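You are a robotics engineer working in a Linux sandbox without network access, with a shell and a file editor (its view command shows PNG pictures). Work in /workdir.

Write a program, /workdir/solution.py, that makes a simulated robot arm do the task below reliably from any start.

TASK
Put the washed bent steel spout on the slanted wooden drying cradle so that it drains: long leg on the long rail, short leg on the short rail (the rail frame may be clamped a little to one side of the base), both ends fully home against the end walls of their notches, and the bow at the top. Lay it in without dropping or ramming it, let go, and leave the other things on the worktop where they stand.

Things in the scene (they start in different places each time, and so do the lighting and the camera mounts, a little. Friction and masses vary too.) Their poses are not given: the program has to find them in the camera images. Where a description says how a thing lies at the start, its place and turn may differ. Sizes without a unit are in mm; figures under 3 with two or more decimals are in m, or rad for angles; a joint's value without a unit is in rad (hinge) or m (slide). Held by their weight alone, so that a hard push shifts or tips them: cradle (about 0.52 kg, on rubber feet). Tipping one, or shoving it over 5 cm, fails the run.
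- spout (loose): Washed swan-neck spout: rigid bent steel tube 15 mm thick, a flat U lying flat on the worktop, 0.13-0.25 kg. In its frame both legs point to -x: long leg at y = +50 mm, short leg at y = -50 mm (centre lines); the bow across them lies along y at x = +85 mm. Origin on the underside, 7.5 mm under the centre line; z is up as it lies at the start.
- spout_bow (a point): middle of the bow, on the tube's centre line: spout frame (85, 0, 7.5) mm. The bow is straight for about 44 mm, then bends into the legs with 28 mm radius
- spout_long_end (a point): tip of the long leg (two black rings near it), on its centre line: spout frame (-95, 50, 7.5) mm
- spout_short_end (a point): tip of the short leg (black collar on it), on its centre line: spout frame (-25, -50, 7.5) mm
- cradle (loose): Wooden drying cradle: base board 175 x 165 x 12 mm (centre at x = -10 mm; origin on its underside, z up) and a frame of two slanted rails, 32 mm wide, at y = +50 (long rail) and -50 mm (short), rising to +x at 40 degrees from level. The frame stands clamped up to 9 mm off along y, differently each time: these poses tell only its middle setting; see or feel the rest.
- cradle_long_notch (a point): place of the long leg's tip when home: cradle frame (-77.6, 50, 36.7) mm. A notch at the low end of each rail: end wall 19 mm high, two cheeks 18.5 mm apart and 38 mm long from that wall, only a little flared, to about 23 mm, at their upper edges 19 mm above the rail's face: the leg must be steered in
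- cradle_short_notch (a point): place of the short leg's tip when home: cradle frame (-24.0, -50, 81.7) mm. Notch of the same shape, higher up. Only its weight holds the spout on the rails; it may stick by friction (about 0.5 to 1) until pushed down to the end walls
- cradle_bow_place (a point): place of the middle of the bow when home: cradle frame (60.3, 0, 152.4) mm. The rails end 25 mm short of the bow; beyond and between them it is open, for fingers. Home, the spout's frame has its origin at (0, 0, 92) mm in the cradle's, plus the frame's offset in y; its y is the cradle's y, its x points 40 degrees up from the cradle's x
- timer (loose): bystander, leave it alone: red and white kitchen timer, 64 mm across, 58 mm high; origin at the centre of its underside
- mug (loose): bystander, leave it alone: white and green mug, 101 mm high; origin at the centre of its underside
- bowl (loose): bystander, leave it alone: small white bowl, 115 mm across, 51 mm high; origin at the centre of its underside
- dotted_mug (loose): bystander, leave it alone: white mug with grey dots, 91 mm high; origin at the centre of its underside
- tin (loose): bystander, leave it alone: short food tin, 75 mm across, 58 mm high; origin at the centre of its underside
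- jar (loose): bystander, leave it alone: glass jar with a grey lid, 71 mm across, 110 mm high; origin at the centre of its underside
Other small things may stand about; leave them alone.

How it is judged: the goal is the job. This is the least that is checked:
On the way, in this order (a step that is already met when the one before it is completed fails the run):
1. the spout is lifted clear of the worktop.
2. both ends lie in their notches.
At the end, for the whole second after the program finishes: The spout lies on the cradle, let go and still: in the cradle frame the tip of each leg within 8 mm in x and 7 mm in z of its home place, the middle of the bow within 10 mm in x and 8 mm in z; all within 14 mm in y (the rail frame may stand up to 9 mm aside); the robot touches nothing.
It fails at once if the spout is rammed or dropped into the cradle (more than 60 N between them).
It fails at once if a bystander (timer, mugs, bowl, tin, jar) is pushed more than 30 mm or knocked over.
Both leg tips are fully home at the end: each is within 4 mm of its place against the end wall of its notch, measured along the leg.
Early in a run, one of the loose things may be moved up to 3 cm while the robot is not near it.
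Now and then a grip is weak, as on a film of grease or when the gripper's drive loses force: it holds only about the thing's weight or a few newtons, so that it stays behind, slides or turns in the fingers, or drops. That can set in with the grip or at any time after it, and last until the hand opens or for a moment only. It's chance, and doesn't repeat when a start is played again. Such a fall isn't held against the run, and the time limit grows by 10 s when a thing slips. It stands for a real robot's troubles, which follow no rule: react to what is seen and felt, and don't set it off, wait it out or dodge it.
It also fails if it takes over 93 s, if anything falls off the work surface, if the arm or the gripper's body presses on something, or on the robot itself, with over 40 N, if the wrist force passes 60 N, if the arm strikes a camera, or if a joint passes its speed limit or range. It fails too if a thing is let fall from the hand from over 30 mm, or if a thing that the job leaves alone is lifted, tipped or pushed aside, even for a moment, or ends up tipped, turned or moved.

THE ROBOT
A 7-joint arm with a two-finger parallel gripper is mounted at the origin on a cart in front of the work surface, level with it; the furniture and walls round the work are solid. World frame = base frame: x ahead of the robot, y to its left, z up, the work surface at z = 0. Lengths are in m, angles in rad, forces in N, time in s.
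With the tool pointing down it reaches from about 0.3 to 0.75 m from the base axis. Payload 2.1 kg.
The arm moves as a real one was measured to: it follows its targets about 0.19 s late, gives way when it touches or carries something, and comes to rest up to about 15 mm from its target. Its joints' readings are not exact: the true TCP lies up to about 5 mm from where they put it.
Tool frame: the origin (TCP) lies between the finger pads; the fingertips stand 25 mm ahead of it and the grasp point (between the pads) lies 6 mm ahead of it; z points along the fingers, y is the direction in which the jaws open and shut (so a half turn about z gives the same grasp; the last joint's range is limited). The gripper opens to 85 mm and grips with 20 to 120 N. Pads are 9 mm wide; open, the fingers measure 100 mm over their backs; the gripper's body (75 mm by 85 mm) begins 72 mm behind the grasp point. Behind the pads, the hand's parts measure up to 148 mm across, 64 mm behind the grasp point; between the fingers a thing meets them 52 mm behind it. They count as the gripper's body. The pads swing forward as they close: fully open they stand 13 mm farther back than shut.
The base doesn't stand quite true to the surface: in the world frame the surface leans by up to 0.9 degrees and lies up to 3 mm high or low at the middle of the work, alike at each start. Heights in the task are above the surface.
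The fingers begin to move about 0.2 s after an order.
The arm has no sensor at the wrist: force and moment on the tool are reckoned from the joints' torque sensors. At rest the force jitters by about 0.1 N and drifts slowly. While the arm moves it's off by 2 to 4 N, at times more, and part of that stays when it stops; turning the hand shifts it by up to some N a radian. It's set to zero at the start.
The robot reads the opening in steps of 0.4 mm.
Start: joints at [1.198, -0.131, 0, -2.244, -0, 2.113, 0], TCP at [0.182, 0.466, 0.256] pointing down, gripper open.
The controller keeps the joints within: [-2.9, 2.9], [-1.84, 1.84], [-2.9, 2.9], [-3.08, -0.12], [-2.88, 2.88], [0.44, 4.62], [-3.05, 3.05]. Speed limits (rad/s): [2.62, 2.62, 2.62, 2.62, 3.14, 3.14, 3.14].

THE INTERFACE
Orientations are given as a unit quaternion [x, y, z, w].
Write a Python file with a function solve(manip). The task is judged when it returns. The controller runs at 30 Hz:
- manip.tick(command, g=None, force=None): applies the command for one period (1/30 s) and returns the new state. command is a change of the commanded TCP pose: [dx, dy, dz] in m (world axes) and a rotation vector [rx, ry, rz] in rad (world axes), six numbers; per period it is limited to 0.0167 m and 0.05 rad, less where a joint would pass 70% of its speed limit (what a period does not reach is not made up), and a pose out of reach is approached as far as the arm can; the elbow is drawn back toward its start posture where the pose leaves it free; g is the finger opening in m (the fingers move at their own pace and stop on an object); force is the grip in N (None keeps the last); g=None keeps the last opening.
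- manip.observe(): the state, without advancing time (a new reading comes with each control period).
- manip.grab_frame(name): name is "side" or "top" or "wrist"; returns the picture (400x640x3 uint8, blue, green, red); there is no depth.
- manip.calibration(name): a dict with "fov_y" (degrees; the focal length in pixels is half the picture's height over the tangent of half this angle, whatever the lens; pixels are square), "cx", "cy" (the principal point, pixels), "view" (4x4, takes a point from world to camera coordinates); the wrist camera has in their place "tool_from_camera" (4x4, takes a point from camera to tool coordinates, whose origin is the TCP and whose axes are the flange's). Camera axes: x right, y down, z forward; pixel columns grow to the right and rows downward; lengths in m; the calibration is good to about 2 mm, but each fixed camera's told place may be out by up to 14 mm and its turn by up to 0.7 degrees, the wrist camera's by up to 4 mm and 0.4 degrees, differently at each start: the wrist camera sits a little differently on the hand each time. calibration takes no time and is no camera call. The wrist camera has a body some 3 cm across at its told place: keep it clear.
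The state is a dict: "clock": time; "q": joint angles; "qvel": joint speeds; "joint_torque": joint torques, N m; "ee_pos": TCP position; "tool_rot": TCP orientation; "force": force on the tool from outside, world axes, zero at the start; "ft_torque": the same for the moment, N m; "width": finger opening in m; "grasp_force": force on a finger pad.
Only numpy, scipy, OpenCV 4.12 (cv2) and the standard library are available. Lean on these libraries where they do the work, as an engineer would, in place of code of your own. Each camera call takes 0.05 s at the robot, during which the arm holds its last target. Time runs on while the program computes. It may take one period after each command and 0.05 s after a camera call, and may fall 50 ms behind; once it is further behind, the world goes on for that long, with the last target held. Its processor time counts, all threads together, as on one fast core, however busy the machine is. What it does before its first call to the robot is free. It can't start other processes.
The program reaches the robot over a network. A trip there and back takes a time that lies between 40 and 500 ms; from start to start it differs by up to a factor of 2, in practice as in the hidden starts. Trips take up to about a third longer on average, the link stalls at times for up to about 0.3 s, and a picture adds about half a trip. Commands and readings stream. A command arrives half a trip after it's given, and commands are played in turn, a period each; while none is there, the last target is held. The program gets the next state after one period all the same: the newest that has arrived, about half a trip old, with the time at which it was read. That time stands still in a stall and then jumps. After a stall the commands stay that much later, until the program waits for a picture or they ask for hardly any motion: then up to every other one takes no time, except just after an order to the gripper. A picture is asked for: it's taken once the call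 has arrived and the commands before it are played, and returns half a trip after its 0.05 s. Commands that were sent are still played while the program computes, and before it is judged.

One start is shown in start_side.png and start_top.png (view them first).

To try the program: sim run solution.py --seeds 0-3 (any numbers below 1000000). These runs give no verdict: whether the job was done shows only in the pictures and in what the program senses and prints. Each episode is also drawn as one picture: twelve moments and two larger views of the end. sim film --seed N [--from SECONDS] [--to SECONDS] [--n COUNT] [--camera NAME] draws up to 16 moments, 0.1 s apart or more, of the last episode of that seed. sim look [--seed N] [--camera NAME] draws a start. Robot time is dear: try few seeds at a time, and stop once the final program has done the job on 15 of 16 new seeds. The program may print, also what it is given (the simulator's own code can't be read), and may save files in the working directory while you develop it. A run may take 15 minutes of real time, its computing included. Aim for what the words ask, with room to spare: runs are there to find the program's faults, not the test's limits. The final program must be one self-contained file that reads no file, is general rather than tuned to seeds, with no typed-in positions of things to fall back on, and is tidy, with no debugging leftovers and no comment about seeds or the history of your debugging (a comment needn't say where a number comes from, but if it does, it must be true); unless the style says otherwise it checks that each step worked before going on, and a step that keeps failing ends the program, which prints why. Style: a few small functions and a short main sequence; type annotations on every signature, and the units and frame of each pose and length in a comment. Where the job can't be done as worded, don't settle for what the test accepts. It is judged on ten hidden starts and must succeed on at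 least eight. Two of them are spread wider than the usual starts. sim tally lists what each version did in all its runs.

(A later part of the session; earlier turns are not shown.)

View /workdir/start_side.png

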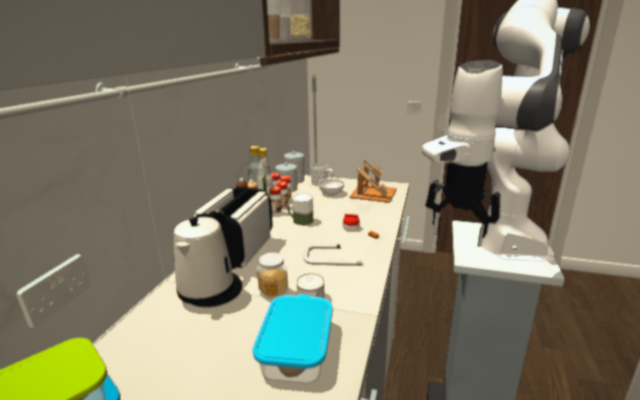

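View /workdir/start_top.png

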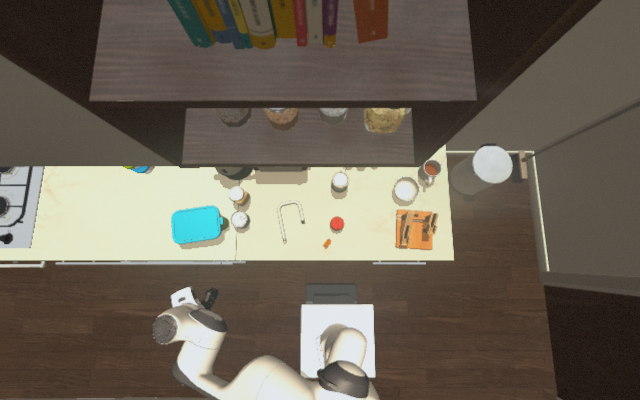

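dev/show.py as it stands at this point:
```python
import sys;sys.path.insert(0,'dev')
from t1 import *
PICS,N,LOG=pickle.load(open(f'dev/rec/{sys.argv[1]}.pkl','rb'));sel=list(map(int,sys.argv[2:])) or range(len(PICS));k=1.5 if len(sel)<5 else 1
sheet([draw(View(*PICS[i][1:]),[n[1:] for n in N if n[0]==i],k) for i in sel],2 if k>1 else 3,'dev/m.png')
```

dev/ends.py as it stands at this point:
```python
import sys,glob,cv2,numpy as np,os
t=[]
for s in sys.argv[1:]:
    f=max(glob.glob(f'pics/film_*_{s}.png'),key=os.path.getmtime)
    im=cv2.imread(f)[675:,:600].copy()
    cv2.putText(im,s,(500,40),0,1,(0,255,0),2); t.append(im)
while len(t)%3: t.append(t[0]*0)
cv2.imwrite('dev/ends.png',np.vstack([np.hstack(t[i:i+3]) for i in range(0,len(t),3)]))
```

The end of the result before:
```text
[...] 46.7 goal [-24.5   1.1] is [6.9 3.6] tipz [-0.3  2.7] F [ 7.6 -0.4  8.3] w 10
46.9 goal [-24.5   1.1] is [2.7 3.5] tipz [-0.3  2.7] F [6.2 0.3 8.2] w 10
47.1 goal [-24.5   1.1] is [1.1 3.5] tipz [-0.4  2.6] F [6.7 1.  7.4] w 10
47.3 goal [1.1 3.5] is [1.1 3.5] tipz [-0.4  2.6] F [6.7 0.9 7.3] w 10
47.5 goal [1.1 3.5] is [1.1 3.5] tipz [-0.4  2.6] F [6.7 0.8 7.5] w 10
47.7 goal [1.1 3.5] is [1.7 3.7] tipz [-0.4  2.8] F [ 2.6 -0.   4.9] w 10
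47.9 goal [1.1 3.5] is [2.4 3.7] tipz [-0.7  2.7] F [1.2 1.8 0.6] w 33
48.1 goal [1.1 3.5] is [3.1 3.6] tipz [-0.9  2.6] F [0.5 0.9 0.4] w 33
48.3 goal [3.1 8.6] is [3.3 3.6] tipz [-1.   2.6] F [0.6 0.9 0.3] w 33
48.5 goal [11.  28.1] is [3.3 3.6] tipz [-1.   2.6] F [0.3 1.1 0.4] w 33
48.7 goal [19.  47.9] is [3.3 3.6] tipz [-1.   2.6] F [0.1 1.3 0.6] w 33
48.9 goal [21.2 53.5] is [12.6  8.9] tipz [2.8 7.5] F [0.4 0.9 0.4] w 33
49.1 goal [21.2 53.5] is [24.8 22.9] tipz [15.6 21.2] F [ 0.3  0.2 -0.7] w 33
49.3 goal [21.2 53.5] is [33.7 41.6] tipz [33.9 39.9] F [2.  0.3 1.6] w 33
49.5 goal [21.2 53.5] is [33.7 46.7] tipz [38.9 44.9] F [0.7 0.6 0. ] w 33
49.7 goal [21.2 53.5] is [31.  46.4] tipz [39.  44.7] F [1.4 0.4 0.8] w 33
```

```bash
cd /workdir && cp dev/try.py dev/try_tap.py && cat >> dev/try_tap.py <<'E'
def say(*a):pass
_ph=push_home
def push_home(arm,scene):
    _ph(arm,scene)
    back=arm.goal
    arm.grip(SHUT)
    at=lambda z:scene.home@pose(-0.042,0.05,z,np.pi,-0.2)@pose(z=-0.025)
    arm.move(at(0.045),0.08);arm.move(at(0.03),0.05);arm.rest();arm.aim_off();arm.rest()
    arm.move(at(0.02),0.03)
    f0=np.array(arm.state['force']);arm.press(-scene.home[:3,2],0.025,4)
    print('tap force',scene.home[:3,:3].T@(arm.state['force']-f0),'at',apply(inv(scene.home)@arm.tool,np.array([[0,0,.025]]))*1000)
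    arm.look();arm.relax();arm.move(at(0.06),0.06);arm.opening=AJAR;arm.move(back,0.06);arm.rest(.5)
    s=fit_spout(arm.look(), scene.home, scene.home @ pose(span(0.036, 0.002), span(0.008, 0.002)))
    print('after tap',tip_errors(s,scene.home)*1000)
E
sim run dev/try_tap.py --seeds 106
```

```text
seed 106: ran (69.73 s, 1.08 s of it while the program computed)
  peaks (forces smoothed over 0.04 s; joint_speed as a share of its limit): {'wrist_N': 12.07, 'joint_speed': 0.43}
  printed:
      see 1 spout 1.00
      see 2 spout 0.99 0.99
      see 3 spout 1.00 1.00
      see 4 spout 0.27 0.27 0.85 0.85 0.85 0.85 0.85 0.85 0.85
    at 19 s the spout lies askew in the fingers; trying again
      see 5 spout 0.71 0.71 0.71 0.71 0.71 0.71 0.71 0.76 0.71
      see 6 spout 1.00
      see 7 spout 1.00 1.00
      see 8 spout 1.00 1.00
      see 9 spout 0.76 0.76 0.76 0.76 0.76 0.71 0.71 0.76 0.76
      see 10 spout 0.66 0.66 0.66 0.66 0.66 0.66 0.61 0.66 0.66
      see 11 spout 0.88 0.86
      see 12 spout 0.89 0.89
    tips from home (mm along, across, above the rails): [[0.2, -0.4, 5.4], [-0.4, -0.7, 1.5]]
    tap force [-3.2  0.1 11.7] at [[-41.8  49.9  13. ]]
      see 14 spout 0.87 0.87
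    after tap [[ 0.4  0.   6.4]
     [-0.5 -0.5  1.2]]
    done: the spout lies home on the cradle
    dev/rec/85907.pkl
seed 106 drawn, picture: /workdir/pics/film_33_106.png
1 run
```

```bash
cd /workdir && python3 dev/show.py 85907 5 9 10 12
```

View /workdir/dev/m.png

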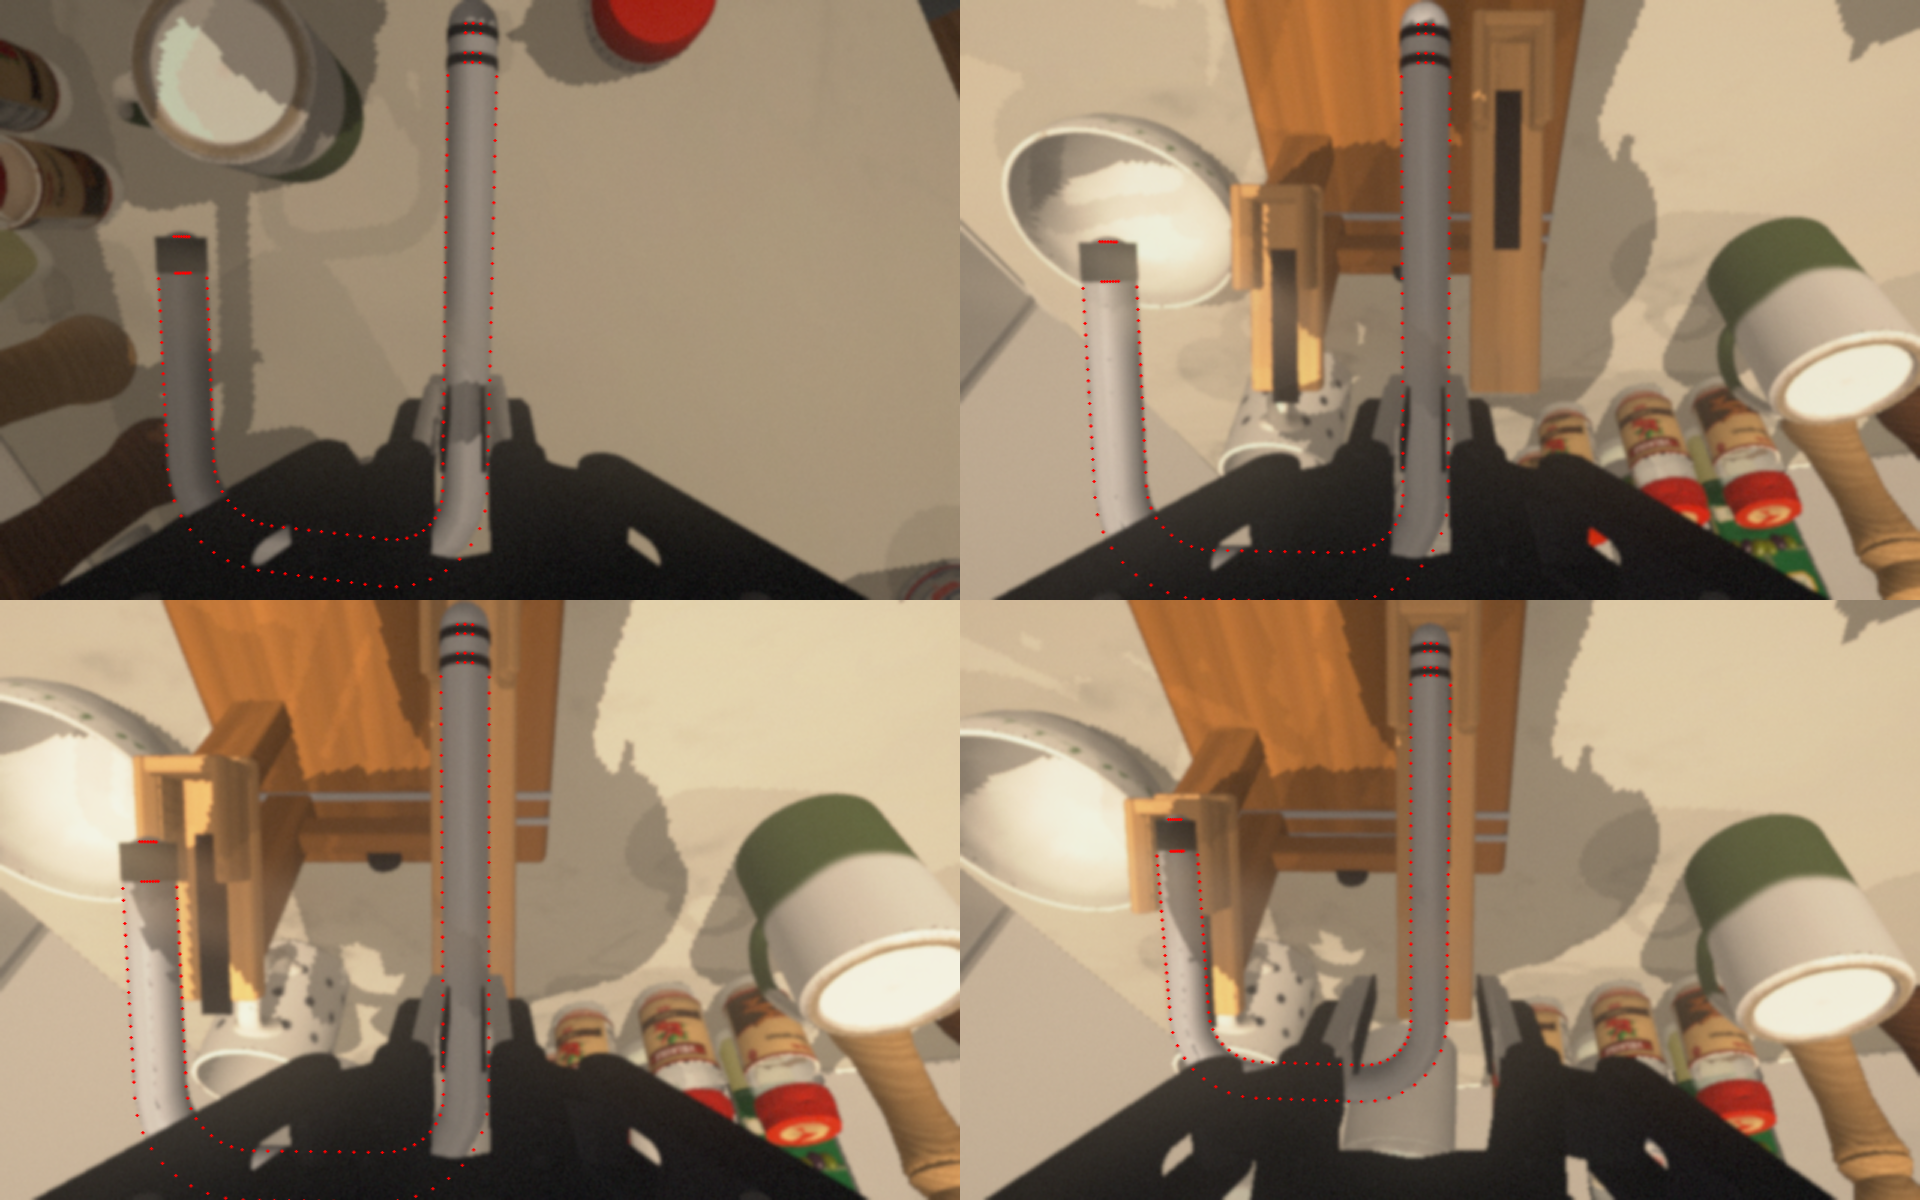

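```bash
cd /workdir && cat > dev/t12.py <<'E'
import sys,glob;exec(open('dev/try.py').read());cv2.setNumThreads(1)
P,N,L=pickle.load(open('dev/rec/85907.pkl','rb'));o=[]
for i,k,p in N:
    if i in(3,5,9,10,11):
        v=View(*P[i][1:]);e=tube_edges((inv(p)@v.camera)[:3,3]);f,a,s,d=match_edges(v,p,e,3)
        u=v.project(apply(p,e.points));g=np.sum((u-f)*a,1);ag=d&(abs(g)<1.8);ls=e.points[:,1]>0
        print(i,'long',ag[ls&~e.black].sum(),s[ls&~e.black].sum(),'short',ag[~ls&~e.black].sum(),s[~ls&~e.black].sum())
        print(' rings',g[e.black&ls],d[e.black&ls]*1);print(' collar',g[e.black&~ls],d[e.black&~ls]*1)
        c=u[e.black&~ls].mean(0).astype(int);im=cv2.resize(P[i][1][c[1]-30:c[1]+30,c[0]-30:c[0]+30],None,fx=6,fy=6,interpolation=cv2.INTER_CUBIC)
        for q in u[e.black&~ls]:cv2.circle(im,tuple(np.round((q-c+30.5)*6).astype(int)),1,(0,0,255),-1)
        o.append(im)
cv2.imwrite('dev/m.png',np.hstack(o))
E
python3 dev/t12.py
```

View /workdir/dev/m.png

```text
3 long 38 38 short 38 38
 rings [0.  0.3 0.3 0.  0.  0.  0.  0.  0.  0.3 0.2 0.3] [1 1 1 1 1 1 1 1 1 1 1 1]
 collar [0.2 0.5 0.7 0.5 0.2 0.  0.  0.2 0.3 0.2 0.2 0.2 0.3 0. ] [1 1 1 1 1 1 1 1 1 1 1 1 1 1]
5 long 40 40 short 40 40
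 rings [0.  0.3 0.3 0.3 0.2 0.  0.  0.3 0.  0.  0.  0.3] [1 1 1 1 1 1 1 1 1 1 1 1]
 collar [-1.8 -3.  -3.  -3.  -3.  -2.2 -1.5 -0.2 -0.2 -0.2 -0.2 -0.2 -0.2  0. ] [1 1 1 1 1 1 1 1 1 1 1 1 1 1]
9 long 37 38 short 39 39
 rings [ 0.5  0.   0.5 -0.2 -0.2 -0.5 -0.3  0.  -0.2  0.3  0.2  0. ] [1 1 1 1 1 1 1 1 1 1 1 1]
 collar [-1.7 -3.  -3.  -3.  -3.  -3.  -1.8  0.   0.   0.   0.   0.  -0.2 -0.3] [1 1 1 1 1 1 1 1 1 1 1 1 1 1]
10 long 40 40 short 39 39
 rings [ 0.2  0.3  0.2 -0.2 -0.2  0.   0.   0.   0.   0.2  0.   0. ] [1 1 1 1 1 1 1 1 1 1 1 1]
 collar [-1.  -2.3 -3.  -3.  -3.  -3.  -0.8 -0.3  0.   0.  -0.3 -0.5 -0.5 -0.5] [1 1 1 1 1 1 1 1 1 1 1 1 0 0]
11 long 38 38 short 32 39
 rings [ 0.5  0.5  0.5 -0.3 -0.3 -0.3  0.   0.  -0.3  0.3  0.2  0.3] [1 1 1 1 1 1 1 1 1 1 1 1]
 collar [ 0.5  0.5  0.3  0.  -0.5 -2.  -2.   0.2  0.2  0.3  0.3  0.   0.   0. ] [1 1 1 1 1 1 1 1 1 1 1 1 1 1]
```

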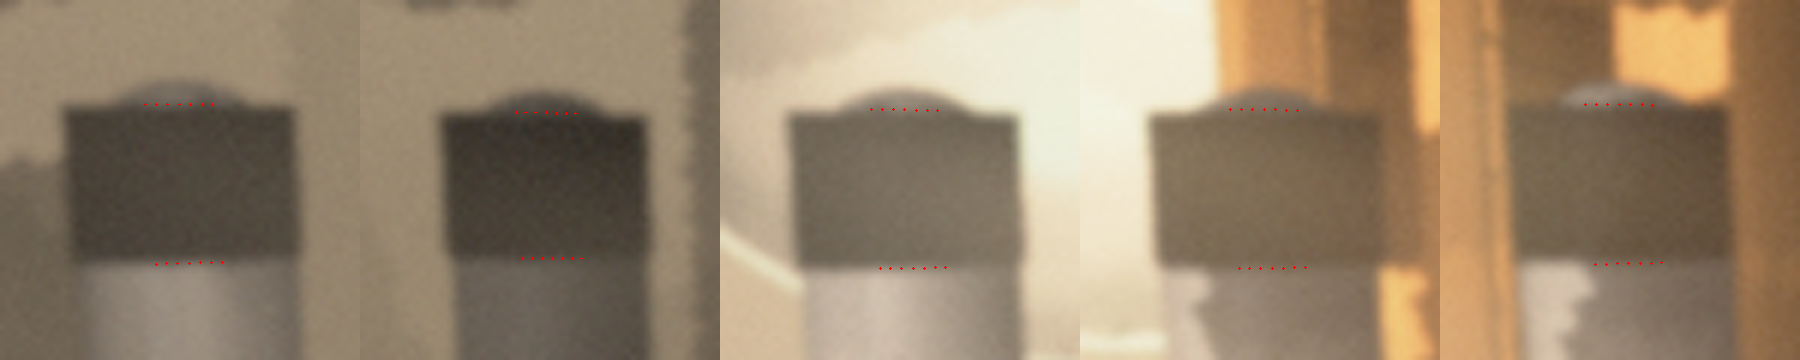

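```bash
cd /workdir && md5sum solution.py; sim run solution.py --seeds 111-115; python3 dev/ends.py 111 112 113 114 115; sim tally | tail -3
```

View /workdir/dev/ends.png

```text
a67918063235abbe2459dc957165836a  solution.py
seed 111: ran (39.68 s, 0.31 s of it while the program computed)
  peaks (forces smoothed over 0.04 s; joint_speed as a share of its limit): {'wrist_N': 13.49, 'joint_speed': 0.42}
  printed:
    tips from home (mm along, across, above the rails): [[0.8, 0.5, 3.9], [0.1, 0.0, 2.0]]
    done: the spout lies home on the cradle
seed 112: ran (33.23 s, 0.38 s of it while the program computed)
  peaks (forces smoothed over 0.04 s; joint_speed as a share of its limit): {'wrist_N': 9.8, 'joint_speed': 0.34}
  printed:
    tips from home (mm along, across, above the rails): [[0.6, 1.7, 5.1], [0.4, 1.6, 2.3]]
    done: the spout lies home on the cradle
seed 113: ran (35.09 s, 0.5 s of it while the program computed)
  peaks (forces smoothed over 0.04 s; joint_speed as a share of its limit): {'wrist_N': 7.69, 'joint_speed': 0.23}
  printed:
    tips from home (mm along, across, above the rails): [[-0.6, 0.6, 2.8], [-0.9, 0.5, 0.6]]
    done: the spout lies home on the cradle
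seed 114: ran (32.22 s, 0.44 s of it while the program computed)
  peaks (forces smoothed over 0.04 s; joint_speed as a share of its limit): {'wrist_N': 8.82, 'joint_speed': 0.31}
  printed:
    tips from home (mm along, across, above the rails): [[1.1, 1.2, 3.0], [0.7, 1.0, 2.1]]
    done: the spout lies home on the cradle
seed 115: ran (31.17 s, 0.24 s of it while the program computed)
  peaks (forces smoothed over 0.04 s; joint_speed as a share of its limit): {'wrist_N': 8.6, 'joint_speed': 0.25}
  printed:
    tips from home (mm along, across, above the rails): [[1.7, -0.0, 2.5], [1.0, -0.5, 0.9]]
    done: the spout lies home on the cradle
seed 111 drawn, picture: /workdir/pics/film_38_111.png
seed 112 drawn, picture: /workdir/pics/film_38_112.png
seed 113 drawn, picture: /workdir/pics/film_38_113.png
seed 114 drawn, picture: /workdir/pics/film_38_114.png
seed 115 drawn, picture: /workdir/pics/film_38_115.png
5 run
version 14, dev/try_inj.py: 1 runs, on seeds 15; peak wrist force 11 N, highest fall 3 mm, largest shift of a thing to be left alone 0 mm
version 15, solution.py as it stands: 16 runs, on seeds 100-115; peak wrist force 20 N, highest fall 0 mm, largest shift of a thing to be left alone 0 mm
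version 16, dev/try_tap.py: 1 runs, on seeds 106; peak wrist force 12 N, highest fall 0 mm, largest shift of a thing to be left alone 0 mm
```

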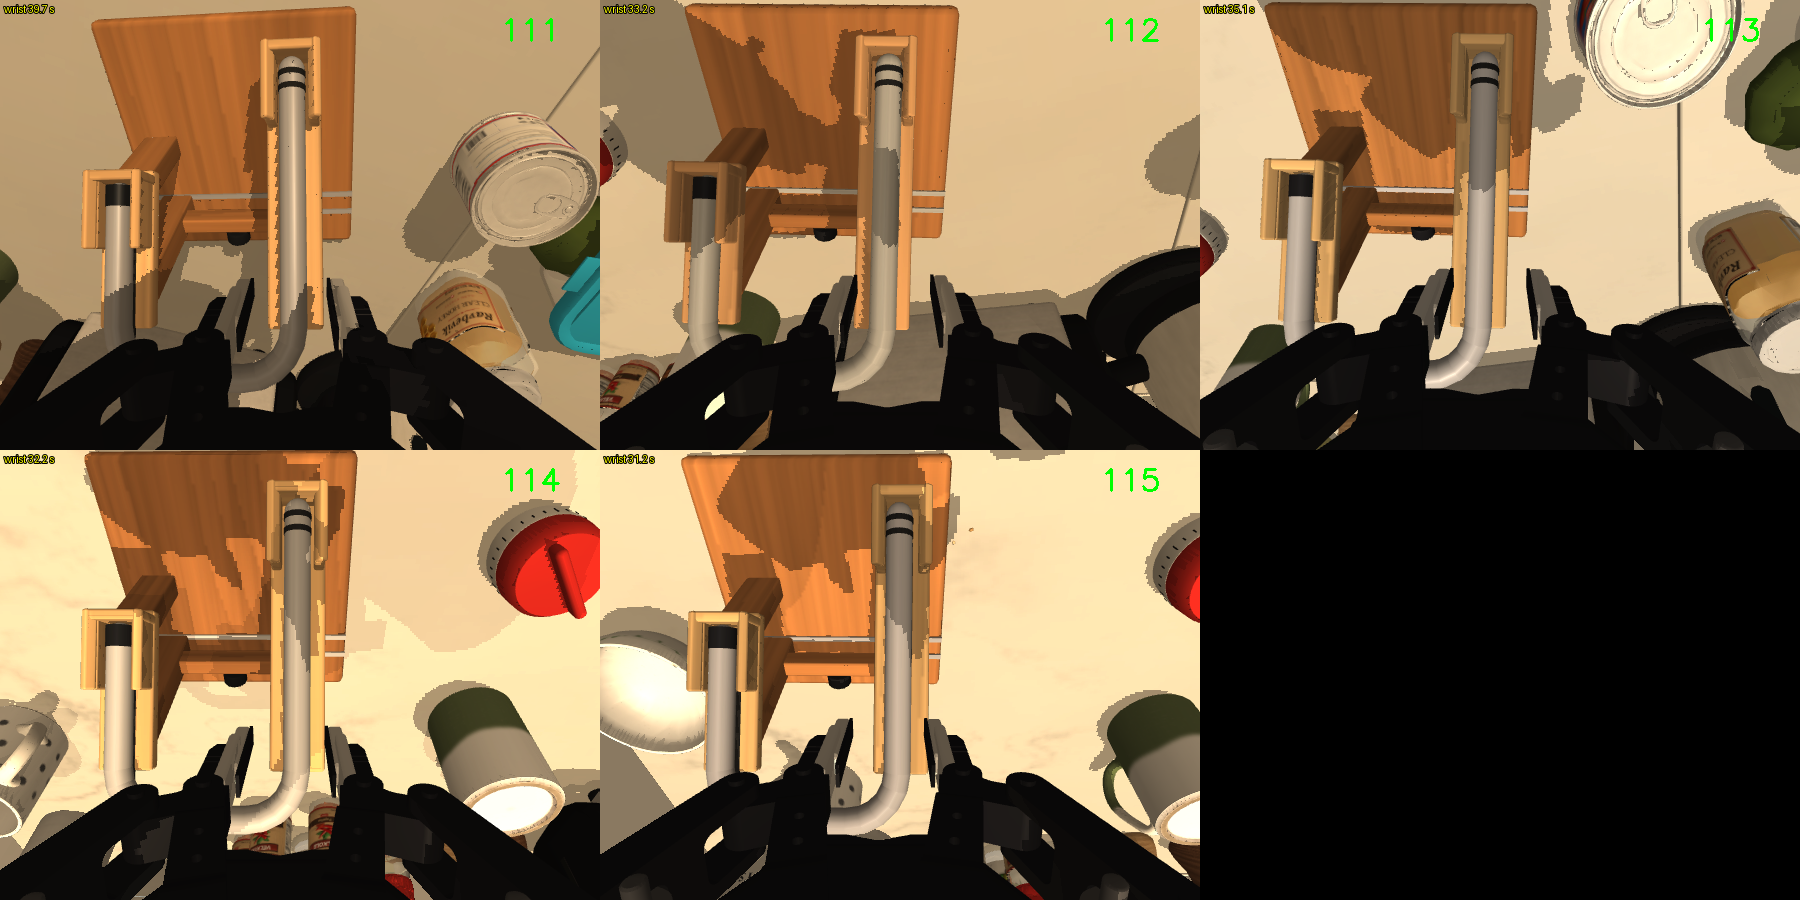

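```bash
cd /workdir && f=$(sim film --seed 12 --n 16 --camera side | sed 's/picture: //'); cp $f dev/m.png; f=$(sim film --seed 12 --n 16 --camera wrist | sed 's/picture: //'); cp $f dev/m1.png; tail -40 dev/try_flip.py | cut -c1-220
```

View /workdir/dev/m.png

```text
def solve(manip: Any) -> None:
    cv2.setNumThreads(1)
    spout_templates()
    arm = Arm(manip)
    try:
        top = arm.look("top")
        spout = find_from_top(top)
        scene = Scene(find_cradle(top), spout, top, top_spout=spout, first_place=spout, held=np.eye(4))
        for tries_left in (3, 2, 1, 0):
            try:
                attempt(arm, scene)
                print("done: the spout lies home on the cradle")
                return
            except Failure as reason:
                if not tries_left:
                    raise
                print(f"at {arm.state['clock']:.0f} s {reason}; trying again")
                start_over(arm, scene)
    except Failure as reason:
        print(f"giving up: {reason}")

import pickle,traceback
DBG={};NOTES=[];LOG=[];PICS=[]
np.set_printoptions(precision=1,suppress=True,linewidth=200)
def six(P):return np.r_[P[:3,3]*1000,Rotation.from_matrix(P[:3,:3]).as_euler('xyz',degrees=True)]
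def say(*a):print(*[round(float(x),3) if isinstance(x,(float,np.floating)) else x for x in a])
def note(kind,view,P,info):NOTES.append((len(PICS)-1,kind,P));print('  see',len(PICS)-1,kind,' '.join('%.2f'%x for x in np.hstack(info if kind=='spout' else [info])))
_solve=solve
def solve(manip):
    try:_solve(manip)
    except Exception:print(traceback.format_exc()[-600:])
    finally:
        n='dev/rec/%d.pkl'%(manip.calibration('top')['view'][0][3]*1e8%1e5);pickle.dump((PICS,NOTES,LOG),open(n,'wb'));print(n)
_att=attempt
def attempt(arm,scene):
    global attempt,choose_grasp
    cg=choose_grasp;choose_grasp=lambda s:leg_grasp(1,BOW-TURNING_RADIUS,0)@pose(yaw=np.pi)
    try:survey(arm,scene);turn_over(arm,scene)
    finally:choose_grasp=cg
    attempt=_att;print('flipped at',arm.state['clock']);_att(arm,scene)
```

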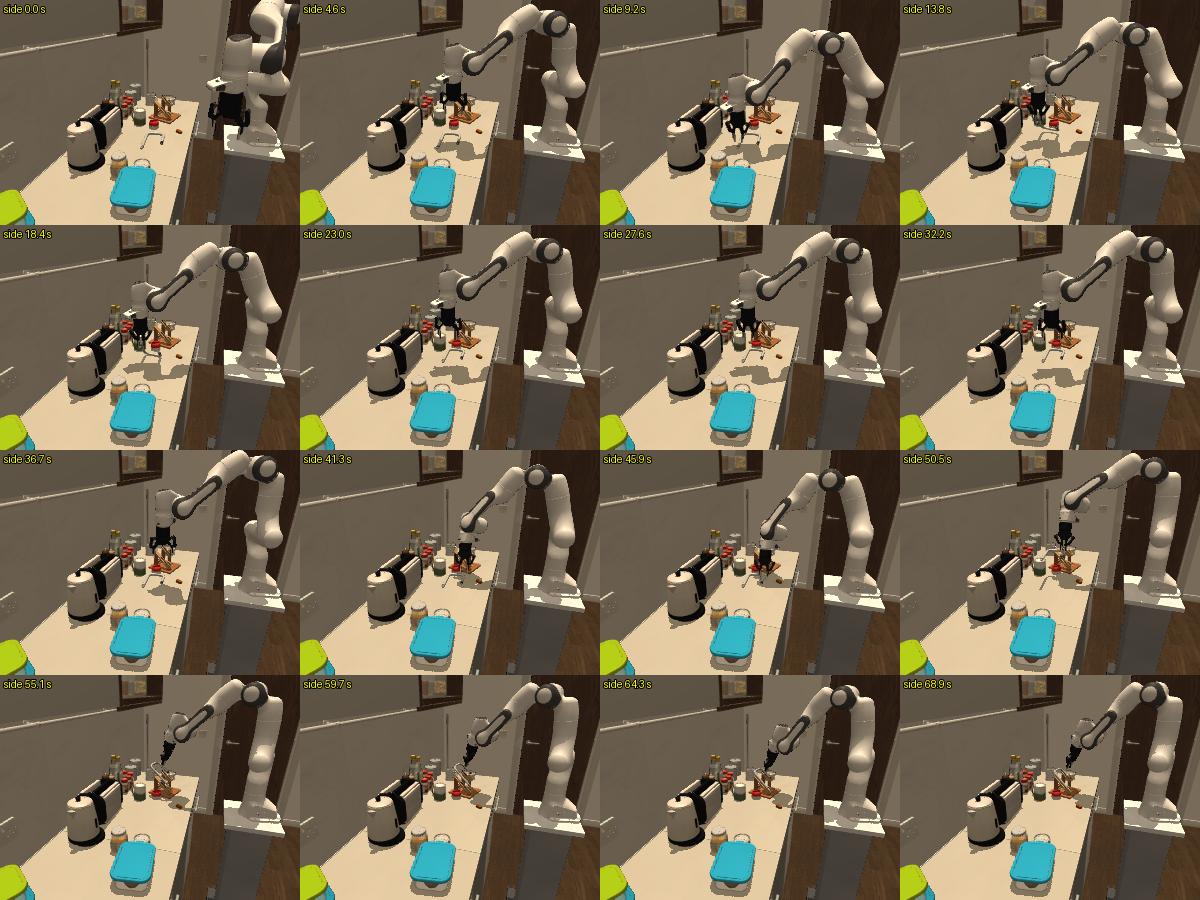

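```bash
cd /workdir && f=$(sim film --seed 12 --n 16 --camera top | sed 's/picture: //'); python3 - <<E
import cv2,numpy as np
im=cv2.imread("$f");print(im.shape)
t=[cv2.resize(im[r*225+80:r*225+155,c*300+55:c*300+225],None,fx=2.8,fy=2.8,interpolation=cv2.INTER_CUBIC) for r in range(4) for c in range(4)]
cv2.imwrite('dev/m.png',np.vstack([np.hstack(t[i:i+4]) for i in range(0,16,4)]))
E
```

View /workdir/dev/m.png

View /workdir/dev/m1.png

```text
(900, 1200, 3)
```

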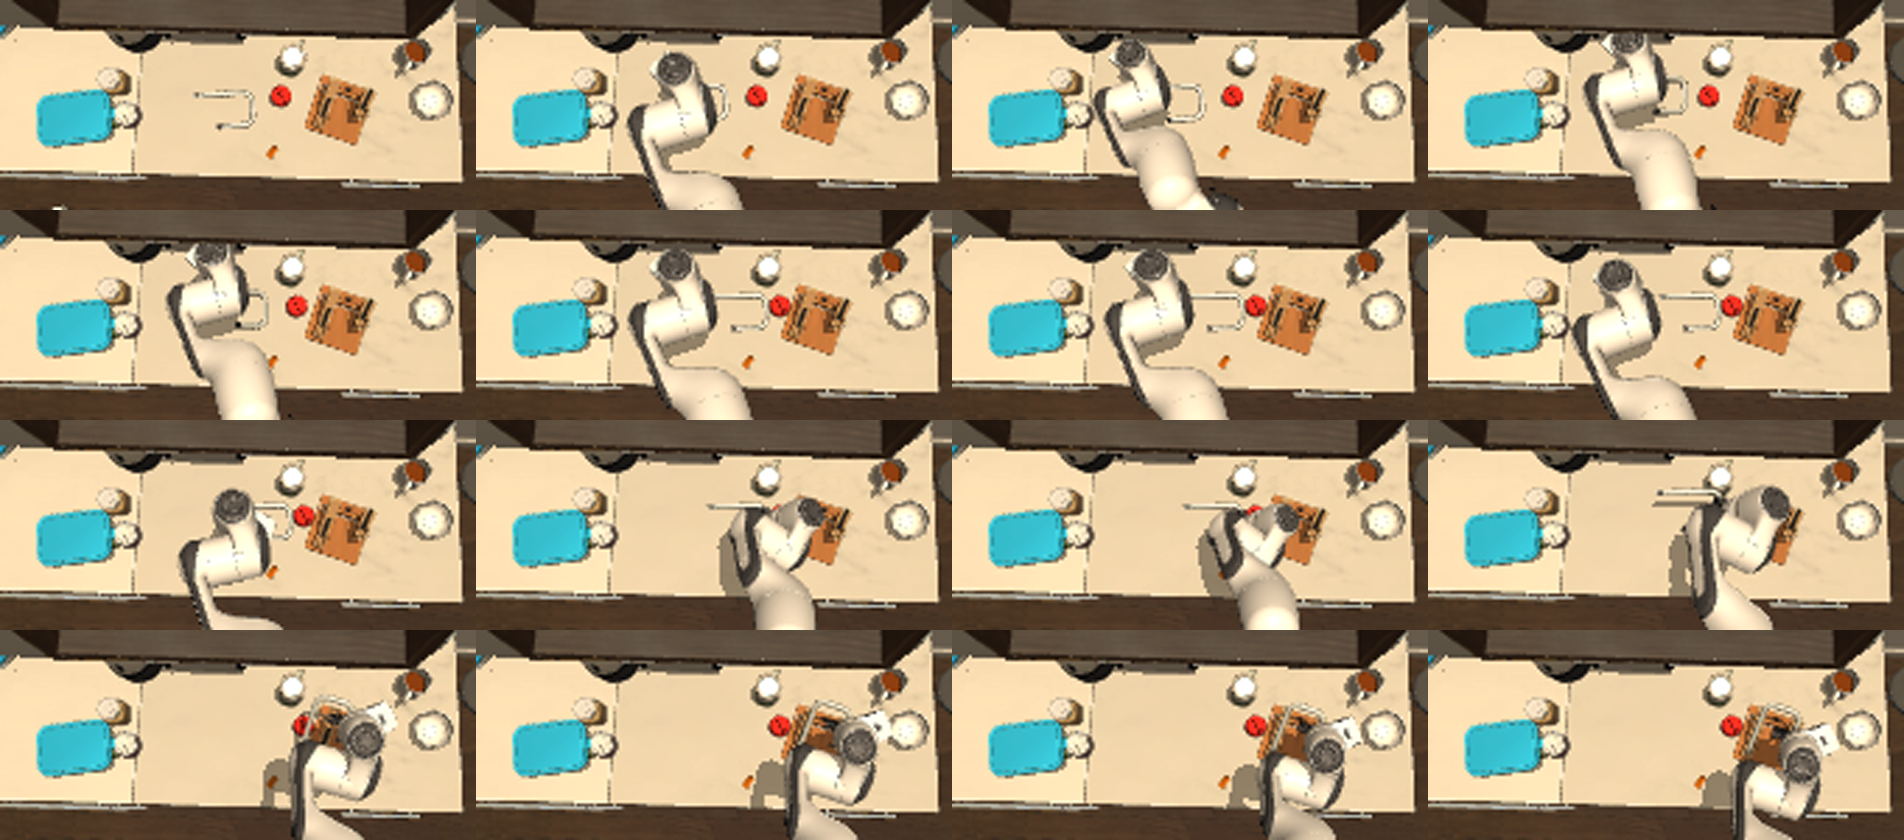

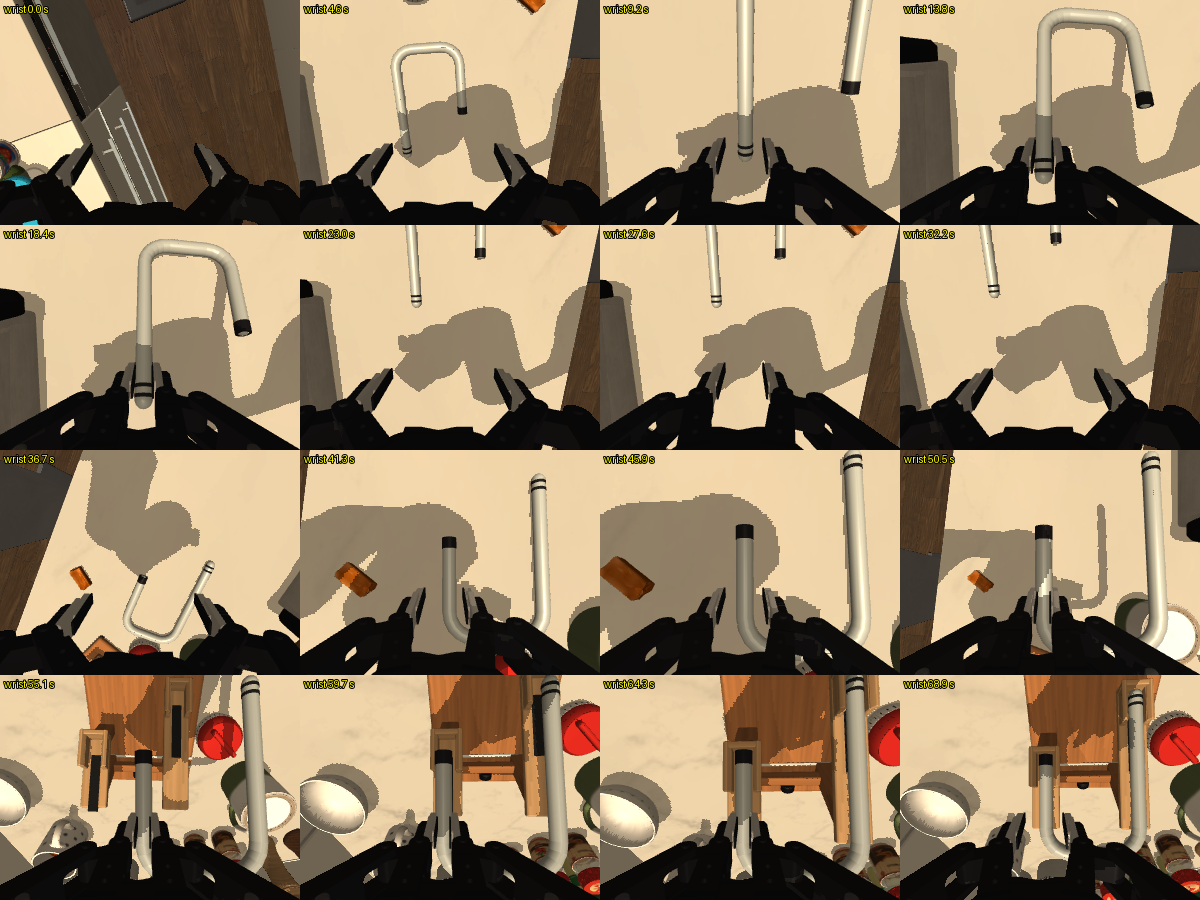

